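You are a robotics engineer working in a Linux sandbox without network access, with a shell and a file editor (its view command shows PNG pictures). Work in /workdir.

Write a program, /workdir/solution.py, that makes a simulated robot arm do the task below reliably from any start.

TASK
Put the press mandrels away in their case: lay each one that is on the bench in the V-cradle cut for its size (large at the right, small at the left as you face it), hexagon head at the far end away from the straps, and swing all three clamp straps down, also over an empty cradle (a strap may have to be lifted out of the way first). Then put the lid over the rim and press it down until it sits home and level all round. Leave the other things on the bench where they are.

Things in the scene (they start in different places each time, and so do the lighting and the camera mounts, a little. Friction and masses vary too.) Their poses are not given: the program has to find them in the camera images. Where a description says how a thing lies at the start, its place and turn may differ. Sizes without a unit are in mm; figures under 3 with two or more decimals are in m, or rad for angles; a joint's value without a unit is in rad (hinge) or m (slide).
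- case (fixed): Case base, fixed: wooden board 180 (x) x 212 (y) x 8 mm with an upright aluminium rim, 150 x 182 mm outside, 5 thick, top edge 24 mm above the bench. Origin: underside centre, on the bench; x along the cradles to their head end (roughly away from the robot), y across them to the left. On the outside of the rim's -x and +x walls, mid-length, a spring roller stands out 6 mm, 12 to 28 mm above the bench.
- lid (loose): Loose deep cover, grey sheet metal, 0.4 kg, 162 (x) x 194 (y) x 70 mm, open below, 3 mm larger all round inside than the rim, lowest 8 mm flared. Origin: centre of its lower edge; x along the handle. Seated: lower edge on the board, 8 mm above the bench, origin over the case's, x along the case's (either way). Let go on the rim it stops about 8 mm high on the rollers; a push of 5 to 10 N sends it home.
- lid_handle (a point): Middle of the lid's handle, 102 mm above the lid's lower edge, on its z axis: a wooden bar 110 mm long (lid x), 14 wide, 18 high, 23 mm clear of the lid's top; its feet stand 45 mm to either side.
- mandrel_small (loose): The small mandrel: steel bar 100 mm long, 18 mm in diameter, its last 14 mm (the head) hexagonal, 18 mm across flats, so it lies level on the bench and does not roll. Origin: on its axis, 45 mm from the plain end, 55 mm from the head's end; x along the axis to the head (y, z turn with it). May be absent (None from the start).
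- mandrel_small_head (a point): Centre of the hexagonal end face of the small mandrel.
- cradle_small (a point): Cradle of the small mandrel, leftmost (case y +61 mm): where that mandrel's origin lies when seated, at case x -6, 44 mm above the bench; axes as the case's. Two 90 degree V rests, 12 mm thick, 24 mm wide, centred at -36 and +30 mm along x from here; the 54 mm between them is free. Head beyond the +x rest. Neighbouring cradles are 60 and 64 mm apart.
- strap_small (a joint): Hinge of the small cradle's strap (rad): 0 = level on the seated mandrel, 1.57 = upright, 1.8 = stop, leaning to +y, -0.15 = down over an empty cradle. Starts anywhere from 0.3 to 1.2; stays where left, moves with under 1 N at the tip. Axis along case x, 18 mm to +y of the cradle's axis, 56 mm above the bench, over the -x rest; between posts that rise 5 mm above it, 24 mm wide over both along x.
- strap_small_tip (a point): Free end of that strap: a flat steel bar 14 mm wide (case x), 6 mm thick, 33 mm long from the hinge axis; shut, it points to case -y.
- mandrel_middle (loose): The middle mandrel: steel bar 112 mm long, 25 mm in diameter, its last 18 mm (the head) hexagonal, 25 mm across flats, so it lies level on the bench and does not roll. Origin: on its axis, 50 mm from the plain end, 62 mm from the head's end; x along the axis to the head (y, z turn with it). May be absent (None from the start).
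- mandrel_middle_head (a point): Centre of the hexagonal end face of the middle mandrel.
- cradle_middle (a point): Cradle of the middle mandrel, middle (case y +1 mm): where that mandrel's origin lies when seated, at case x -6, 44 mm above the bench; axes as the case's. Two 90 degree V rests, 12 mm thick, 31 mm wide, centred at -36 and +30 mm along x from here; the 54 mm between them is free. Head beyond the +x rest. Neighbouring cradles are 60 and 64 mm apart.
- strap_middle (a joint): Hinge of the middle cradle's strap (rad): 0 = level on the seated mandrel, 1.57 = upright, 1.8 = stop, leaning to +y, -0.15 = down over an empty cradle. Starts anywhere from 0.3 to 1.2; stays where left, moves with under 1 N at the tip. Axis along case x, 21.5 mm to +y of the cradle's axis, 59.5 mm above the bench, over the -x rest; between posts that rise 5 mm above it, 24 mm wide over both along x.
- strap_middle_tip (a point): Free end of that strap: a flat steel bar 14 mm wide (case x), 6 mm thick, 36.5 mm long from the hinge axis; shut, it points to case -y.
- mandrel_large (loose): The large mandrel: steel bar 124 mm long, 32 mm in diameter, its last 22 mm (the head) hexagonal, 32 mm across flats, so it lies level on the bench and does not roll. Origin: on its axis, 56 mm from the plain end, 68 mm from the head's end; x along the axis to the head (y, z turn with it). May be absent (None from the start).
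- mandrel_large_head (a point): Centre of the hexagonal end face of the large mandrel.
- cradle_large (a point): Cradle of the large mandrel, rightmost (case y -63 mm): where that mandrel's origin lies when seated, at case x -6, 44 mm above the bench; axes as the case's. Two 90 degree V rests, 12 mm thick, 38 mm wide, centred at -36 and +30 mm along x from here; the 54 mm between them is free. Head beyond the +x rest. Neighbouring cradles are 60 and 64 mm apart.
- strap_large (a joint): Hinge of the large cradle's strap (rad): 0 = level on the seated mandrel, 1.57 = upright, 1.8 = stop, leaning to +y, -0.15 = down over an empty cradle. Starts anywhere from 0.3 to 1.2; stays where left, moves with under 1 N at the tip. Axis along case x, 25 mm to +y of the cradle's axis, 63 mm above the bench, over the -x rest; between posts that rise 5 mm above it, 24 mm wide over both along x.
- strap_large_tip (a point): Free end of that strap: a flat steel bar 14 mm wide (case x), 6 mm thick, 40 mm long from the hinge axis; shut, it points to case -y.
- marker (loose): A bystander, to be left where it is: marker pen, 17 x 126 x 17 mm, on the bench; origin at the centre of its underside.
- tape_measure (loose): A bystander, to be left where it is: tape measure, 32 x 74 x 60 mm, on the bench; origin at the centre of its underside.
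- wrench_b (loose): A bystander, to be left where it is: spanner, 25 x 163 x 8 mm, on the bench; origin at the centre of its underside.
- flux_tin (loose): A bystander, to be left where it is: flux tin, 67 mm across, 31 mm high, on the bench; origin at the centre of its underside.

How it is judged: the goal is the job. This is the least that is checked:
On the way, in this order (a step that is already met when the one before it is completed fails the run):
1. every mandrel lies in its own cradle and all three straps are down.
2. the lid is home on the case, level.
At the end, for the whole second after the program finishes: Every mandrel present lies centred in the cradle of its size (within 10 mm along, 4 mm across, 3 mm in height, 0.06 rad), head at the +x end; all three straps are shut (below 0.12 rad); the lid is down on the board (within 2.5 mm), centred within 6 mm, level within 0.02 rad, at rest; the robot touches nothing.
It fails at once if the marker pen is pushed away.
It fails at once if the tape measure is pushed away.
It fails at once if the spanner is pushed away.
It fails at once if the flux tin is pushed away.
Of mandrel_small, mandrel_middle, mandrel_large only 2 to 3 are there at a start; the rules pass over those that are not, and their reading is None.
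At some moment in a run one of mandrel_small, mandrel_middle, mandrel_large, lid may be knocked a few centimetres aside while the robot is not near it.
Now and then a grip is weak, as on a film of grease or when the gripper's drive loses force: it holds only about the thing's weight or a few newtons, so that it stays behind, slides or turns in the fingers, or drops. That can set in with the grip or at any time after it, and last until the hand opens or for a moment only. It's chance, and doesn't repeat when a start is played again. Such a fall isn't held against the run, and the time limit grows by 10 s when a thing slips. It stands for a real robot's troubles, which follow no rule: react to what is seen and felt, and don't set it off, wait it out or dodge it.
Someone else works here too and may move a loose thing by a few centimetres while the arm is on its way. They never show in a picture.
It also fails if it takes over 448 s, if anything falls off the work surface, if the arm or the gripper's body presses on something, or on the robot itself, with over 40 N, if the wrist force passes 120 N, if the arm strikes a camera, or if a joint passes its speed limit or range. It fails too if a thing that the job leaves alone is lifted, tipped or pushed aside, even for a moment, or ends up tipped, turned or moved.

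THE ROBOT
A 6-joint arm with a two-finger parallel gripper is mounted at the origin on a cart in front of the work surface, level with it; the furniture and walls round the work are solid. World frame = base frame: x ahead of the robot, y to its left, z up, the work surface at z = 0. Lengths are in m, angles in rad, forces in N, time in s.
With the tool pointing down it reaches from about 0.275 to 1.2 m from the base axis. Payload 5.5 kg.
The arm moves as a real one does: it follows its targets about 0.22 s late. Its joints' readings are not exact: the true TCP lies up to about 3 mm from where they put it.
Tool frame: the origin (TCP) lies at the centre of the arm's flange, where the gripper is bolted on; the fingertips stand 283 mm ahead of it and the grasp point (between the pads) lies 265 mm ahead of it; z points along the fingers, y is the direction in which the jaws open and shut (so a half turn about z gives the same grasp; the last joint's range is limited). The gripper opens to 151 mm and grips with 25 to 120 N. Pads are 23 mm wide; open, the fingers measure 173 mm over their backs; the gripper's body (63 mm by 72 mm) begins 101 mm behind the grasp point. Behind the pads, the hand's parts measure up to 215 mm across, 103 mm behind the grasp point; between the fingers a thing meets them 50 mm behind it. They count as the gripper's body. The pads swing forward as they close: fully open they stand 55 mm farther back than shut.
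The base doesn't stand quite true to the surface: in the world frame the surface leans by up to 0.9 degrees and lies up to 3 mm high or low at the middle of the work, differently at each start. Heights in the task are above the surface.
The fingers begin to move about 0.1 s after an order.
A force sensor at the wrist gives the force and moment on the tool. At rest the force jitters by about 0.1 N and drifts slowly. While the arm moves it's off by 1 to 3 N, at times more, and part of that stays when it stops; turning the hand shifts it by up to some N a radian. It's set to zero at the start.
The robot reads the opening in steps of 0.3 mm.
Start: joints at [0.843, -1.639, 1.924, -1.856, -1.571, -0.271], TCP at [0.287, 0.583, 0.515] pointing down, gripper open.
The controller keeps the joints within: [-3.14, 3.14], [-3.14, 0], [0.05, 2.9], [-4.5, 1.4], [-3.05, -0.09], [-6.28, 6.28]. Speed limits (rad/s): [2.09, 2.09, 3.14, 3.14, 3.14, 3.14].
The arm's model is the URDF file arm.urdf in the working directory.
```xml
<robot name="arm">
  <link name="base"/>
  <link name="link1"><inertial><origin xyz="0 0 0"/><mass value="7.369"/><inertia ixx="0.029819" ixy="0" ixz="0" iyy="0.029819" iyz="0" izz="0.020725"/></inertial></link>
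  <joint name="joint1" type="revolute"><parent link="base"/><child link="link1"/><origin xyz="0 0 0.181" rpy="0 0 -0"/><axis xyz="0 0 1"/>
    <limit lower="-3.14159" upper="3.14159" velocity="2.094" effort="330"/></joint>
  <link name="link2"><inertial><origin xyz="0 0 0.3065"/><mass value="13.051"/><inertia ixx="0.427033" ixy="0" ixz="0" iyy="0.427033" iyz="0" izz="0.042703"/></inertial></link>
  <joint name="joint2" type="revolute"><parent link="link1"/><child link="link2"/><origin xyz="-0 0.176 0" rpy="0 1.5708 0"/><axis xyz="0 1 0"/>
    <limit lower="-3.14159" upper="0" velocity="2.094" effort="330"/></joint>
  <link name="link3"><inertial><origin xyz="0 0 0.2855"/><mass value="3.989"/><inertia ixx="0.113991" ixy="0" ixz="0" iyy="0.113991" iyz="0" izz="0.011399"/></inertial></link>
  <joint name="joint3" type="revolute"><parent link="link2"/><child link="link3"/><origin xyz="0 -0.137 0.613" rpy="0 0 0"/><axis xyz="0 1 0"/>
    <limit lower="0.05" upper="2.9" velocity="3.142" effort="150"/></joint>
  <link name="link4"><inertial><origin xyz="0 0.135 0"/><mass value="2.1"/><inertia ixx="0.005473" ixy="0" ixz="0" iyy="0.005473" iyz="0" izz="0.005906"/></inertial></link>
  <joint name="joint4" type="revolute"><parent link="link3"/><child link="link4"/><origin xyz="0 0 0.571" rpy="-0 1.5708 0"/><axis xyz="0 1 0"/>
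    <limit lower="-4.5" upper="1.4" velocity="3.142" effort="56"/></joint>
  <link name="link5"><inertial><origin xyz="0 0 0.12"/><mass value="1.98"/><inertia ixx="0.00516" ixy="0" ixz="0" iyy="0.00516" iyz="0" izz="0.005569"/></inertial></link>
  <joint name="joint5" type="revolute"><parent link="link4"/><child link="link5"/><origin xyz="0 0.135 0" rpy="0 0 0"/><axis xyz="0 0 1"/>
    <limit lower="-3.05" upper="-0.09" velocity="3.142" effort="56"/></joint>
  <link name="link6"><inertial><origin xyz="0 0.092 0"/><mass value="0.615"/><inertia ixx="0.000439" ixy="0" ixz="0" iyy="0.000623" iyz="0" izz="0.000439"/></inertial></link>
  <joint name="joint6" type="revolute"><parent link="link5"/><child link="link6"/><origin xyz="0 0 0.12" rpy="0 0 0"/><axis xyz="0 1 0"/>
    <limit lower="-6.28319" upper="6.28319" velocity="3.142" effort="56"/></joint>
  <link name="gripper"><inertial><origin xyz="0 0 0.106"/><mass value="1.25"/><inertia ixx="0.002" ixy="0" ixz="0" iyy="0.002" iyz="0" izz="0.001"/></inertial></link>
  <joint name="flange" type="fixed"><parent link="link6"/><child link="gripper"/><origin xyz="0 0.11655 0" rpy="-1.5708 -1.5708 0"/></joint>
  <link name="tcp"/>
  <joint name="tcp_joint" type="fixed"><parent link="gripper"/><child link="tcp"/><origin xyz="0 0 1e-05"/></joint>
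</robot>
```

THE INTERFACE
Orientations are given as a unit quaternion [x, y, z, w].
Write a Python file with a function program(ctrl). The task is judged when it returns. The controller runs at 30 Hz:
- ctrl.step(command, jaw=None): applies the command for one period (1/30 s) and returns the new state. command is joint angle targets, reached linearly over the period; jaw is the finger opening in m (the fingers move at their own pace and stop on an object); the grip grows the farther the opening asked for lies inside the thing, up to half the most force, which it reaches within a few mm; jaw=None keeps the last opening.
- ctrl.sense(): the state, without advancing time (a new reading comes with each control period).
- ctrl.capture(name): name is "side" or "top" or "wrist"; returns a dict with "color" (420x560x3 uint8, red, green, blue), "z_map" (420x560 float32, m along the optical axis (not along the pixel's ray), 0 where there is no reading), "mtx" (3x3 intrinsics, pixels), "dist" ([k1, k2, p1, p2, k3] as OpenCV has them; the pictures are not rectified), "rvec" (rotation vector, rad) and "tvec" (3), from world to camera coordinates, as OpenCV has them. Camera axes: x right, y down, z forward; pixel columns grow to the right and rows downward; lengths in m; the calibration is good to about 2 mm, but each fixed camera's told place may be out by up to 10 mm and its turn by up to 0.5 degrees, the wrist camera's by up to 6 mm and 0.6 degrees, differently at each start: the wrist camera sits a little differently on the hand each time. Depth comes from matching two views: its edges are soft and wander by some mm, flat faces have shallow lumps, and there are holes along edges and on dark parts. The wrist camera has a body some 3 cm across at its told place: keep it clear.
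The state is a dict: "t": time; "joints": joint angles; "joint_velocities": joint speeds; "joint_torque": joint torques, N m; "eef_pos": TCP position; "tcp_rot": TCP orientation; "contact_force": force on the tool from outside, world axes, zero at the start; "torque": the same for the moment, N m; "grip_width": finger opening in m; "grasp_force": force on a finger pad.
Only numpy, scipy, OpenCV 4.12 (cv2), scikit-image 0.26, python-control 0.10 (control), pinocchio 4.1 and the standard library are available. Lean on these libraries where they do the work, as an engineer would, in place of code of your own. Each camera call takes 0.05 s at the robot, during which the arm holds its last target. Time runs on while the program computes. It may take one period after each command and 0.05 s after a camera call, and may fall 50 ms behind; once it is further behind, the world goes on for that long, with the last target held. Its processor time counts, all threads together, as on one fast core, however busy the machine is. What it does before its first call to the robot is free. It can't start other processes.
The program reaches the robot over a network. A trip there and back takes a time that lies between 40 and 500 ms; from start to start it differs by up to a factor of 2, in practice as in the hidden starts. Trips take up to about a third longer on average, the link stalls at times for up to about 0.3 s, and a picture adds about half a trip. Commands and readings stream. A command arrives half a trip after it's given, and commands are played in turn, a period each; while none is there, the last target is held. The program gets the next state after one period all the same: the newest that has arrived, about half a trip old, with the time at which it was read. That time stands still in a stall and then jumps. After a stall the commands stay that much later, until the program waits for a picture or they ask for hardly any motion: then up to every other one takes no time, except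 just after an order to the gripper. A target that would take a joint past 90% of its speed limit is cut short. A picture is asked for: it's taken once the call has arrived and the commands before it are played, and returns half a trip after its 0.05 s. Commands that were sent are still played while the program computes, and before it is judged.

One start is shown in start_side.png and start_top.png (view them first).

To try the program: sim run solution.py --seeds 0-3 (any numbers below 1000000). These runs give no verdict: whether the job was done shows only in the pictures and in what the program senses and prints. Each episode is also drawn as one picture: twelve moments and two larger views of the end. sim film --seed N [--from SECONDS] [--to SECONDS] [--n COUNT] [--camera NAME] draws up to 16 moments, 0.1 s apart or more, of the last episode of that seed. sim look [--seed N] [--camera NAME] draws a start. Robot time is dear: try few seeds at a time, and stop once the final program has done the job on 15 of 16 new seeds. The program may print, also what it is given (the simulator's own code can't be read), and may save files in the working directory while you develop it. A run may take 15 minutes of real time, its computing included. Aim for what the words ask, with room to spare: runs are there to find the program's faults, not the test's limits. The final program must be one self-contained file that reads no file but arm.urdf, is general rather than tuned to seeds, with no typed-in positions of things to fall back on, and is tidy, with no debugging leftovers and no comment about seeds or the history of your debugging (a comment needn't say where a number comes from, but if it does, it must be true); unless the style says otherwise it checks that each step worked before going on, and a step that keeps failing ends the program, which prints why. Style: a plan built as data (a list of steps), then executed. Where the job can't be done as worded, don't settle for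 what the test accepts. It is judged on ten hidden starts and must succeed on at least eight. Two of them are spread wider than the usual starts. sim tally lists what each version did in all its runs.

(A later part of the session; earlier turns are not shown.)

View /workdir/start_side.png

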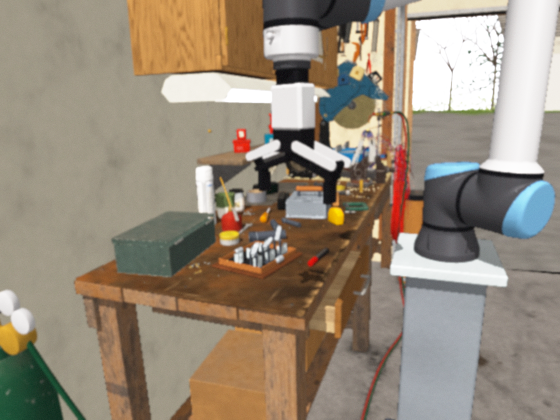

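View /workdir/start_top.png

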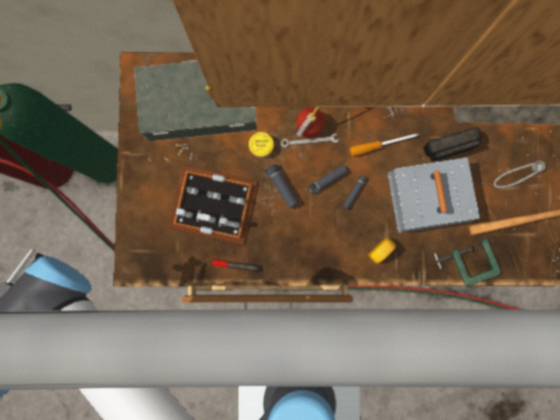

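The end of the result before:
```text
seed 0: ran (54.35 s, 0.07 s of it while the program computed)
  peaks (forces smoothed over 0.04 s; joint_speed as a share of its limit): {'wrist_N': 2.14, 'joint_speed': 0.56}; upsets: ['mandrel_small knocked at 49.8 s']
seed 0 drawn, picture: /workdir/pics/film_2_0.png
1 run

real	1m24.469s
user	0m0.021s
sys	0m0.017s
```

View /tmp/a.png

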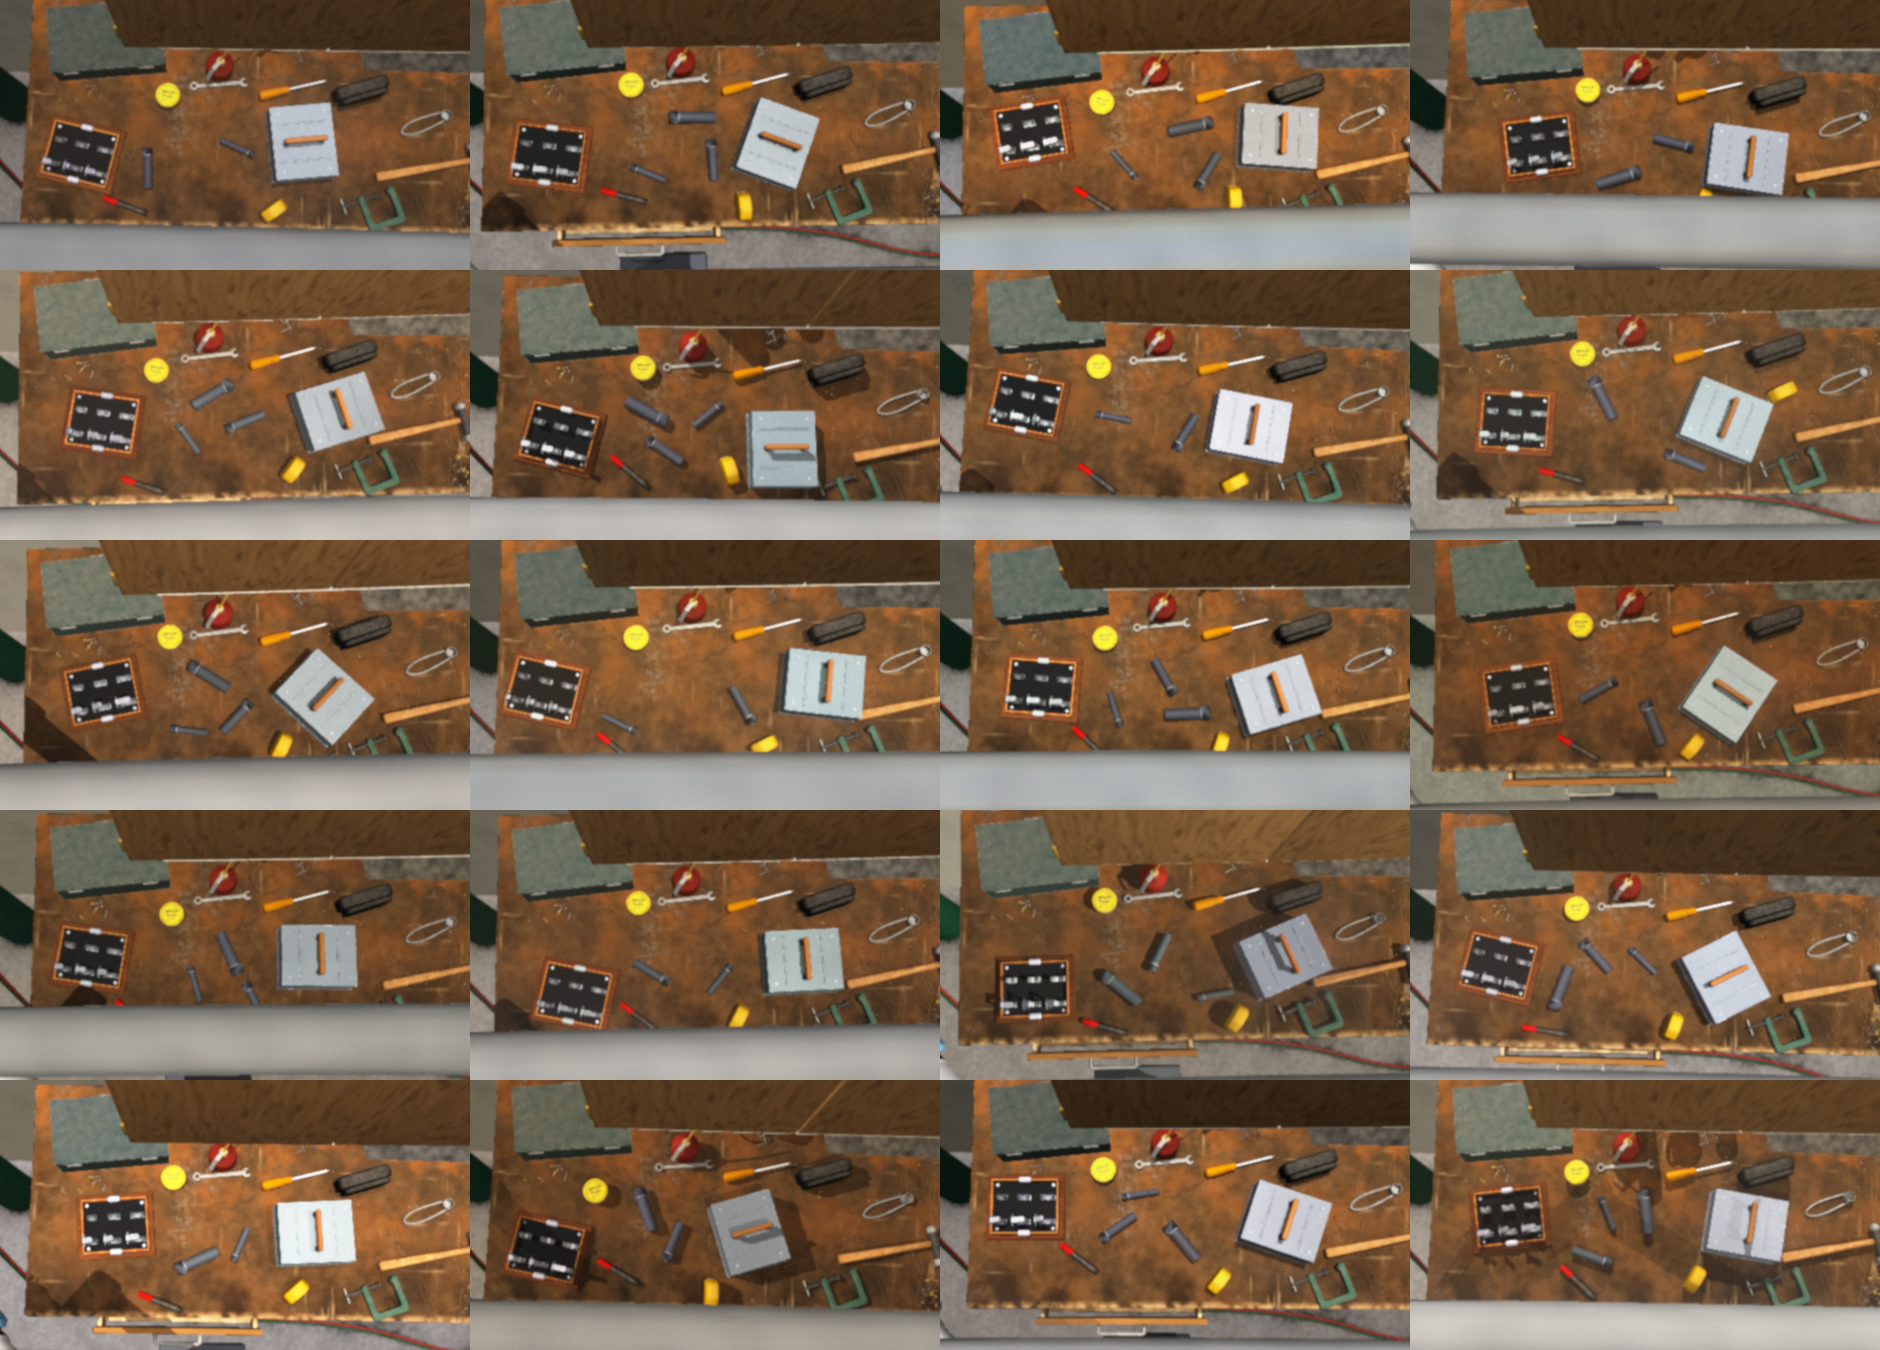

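```bash
cd /workdir; cat > dev/u.py <<'E'
import numpy as np, pickle, cv2
from scipy.spatial.transform import Rotation as Rot
np.set_printoptions(precision=4,suppress=True,linewidth=160)
def cloud(c):
    h,w=c['z_map'].shape
    uv=np.stack(np.meshgrid(np.arange(w),np.arange(h)),-1).reshape(-1,1,2).astype(float)
    n=cv2.undistortPoints(uv,c['mtx'],c['dist']).reshape(h,w,2)
    P=np.dstack([n,np.ones((h,w))])*c['z_map'][...,None]
    R=cv2.Rodrigues(c['rvec'])[0]
    return (P-c['tvec'])@R
def hm(c,lo=-.01,hi=.11):
    z=cloud(c)[...,2]
    im=cv2.applyColorMap(np.clip((z-lo)/(hi-lo)*255,0,255).astype(np.uint8),cv2.COLORMAP_TURBO); im[c['z_map']==0]=0
    return im
def grid(ims,n):
    ims=list(ims)
    while len(ims)%n: ims.append(ims[0]*0)
    return np.vstack([np.hstack(ims[i:i+n]) for i in range(0,len(ims),n)])
E
cat > /tmp/v.py <<'E'
import sys;sys.path.insert(0,'dev')
from u import *
sh,log=pickle.load(open('data/p1.pkl','rb'))
for i,s in enumerate(sh):
    c=s[2];st=s[3];R=cv2.Rodrigues(c['rvec'])[0];Rt=Rot.from_quat(st['tcp_rot']).as_matrix()
    print(i,s[0],s[1],st['t'],st['grip_width'],Rt.T@(-R.T@c['tvec']-st['eef_pos']),Rot.from_matrix(Rt.T@R.T).as_rotvec(),st['contact_force'])
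cv2.imwrite('/tmp/a.png',grid([s[2]['color'][...,::-1] for s in sh[2:]],4))
cv2.imwrite('/tmp/b.png',cv2.resize(grid([f(sh[i][2]) for i in (3,6) for f in (lambda c:c['color'][...,::-1],hm)],2),None,fx=1.7,fy=1.7))
cv2.imwrite('/tmp/c.png',cv2.resize(grid([f(sh[i][2]) for i in (16,18) for f in (lambda c:c['color'][...,::-1],hm)],2),None,fx=1.7,fy=1.7))
E
python3 /tmp/v.py
```

View /tmp/a.png

View /tmp/b.png

View /tmp/c.png

```text
0 start top 0.45 0.150699 [-0.4524  0.297  -0.9538] [0.0487 0.1685 2.6806] [ 0.1233 -0.0606  0.1004]
1 start side 1.0917 0.150699 [ 0.4865 -0.4904  0.0812] [ 0.585  -1.5018 -1.9539] [0.0721 0.1439 0.0477]
2 case wrist 5.0333 0.150699 [0.0875 0.0204 0.06  ] [-0.256  -0.2568  1.5561] [-1.133   0.0472 -0.1482]
3 case wrist 8.3583 0.150699 [0.0875 0.0204 0.06  ] [-0.256  -0.2568  1.5561] [ 2.0054 -1.7962 -0.1256]
4 case wrist 11.7417 0.150699 [0.0875 0.0204 0.06  ] [-0.256  -0.2568  1.5561] [ 0.083  -4.5568 -0.0481]
5 case wrist 15.025 0.150699 [0.0875 0.0204 0.06  ] [-0.256  -0.2568  1.5561] [-2.9645 -2.8821  0.137 ]
6 case wrist 17.05 0.150699 [0.0875 0.0204 0.06  ] [-0.256  -0.2568  1.5561] [-2.7629 -2.9791  0.0718]
7 case wrist 21.8667 0.150699 [0.0875 0.0204 0.06  ] [-0.256  -0.2568  1.5561] [ 1.9741 -1.5798  0.2109]
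8 jaw wrist 25.825 0.09994 [0.0875 0.0204 0.06  ] [-0.256  -0.2568  1.5561] [ 1.7492 -1.702  -0.1673]
9 jaw wrist 27.9917 0.059963999999999996 [0.0875 0.0204 0.06  ] [-0.256  -0.2568  1.5561] [ 1.8569 -1.6938 -0.1019]
10 jaw wrist 30.1333 0.039976 [0.0875 0.0204 0.06  ] [-0.256  -0.2568  1.5561] [ 1.7698 -1.7416 -0.1972]
11 jaw wrist 32.2583 0.019988 [0.0875 0.0204 0.06  ] [-0.256  -0.2568  1.5561] [ 1.8645 -1.6419  0.054 ]
12 jaw wrist 34.4667 0.0 [0.0875 0.0204 0.06  ] [-0.256  -0.2568  1.5561] [ 1.9767 -1.7001 -0.1027]
13 jaw side 35.075 -0.0 [-0.3889 -0.9163  0.016 ] [0.3246 1.729  2.2694] [ 1.8003 -1.749   0.1446]
14 jaw side 38.35 0.0 [ 0.9163 -0.3889  0.016 ] [ 0.8441 -1.2343 -1.5985] [-0.9522 -0.0868  0.1417]
15 mand wrist 41.8667 0.14991 [0.0875 0.0204 0.06  ] [-0.256  -0.2568  1.5561] [ 1.7249 -1.3284  0.1439]
16 mand wrist 44.075 0.14991 [0.0875 0.0204 0.06  ] [-0.256  -0.2568  1.5561] [ 1.8225 -1.505   0.1101]
17 mand wrist 46.6833 0.14991 [0.0875 0.0204 0.06  ] [-0.256  -0.2568  1.5561] [ 1.6754 -1.5074  0.0226]
18 lid wrist 51.4 0.14991 [0.0875 0.0204 0.06  ] [-0.256  -0.2568  1.5561] [ 1.6884 -1.7089  0.0104]
19 lid side 51.9917 0.14991 [-0.4189 -1.5863  0.0159] [0.3246 1.729  2.2695] [ 1.9262 -1.7415  0.1988]
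20 lid top 52.6583 0.14991 [-0.1263 -0.3963 -1.019 ] [0.1051 0.0945 1.5691] [ 1.7759 -1.4341 -0.2416]
```

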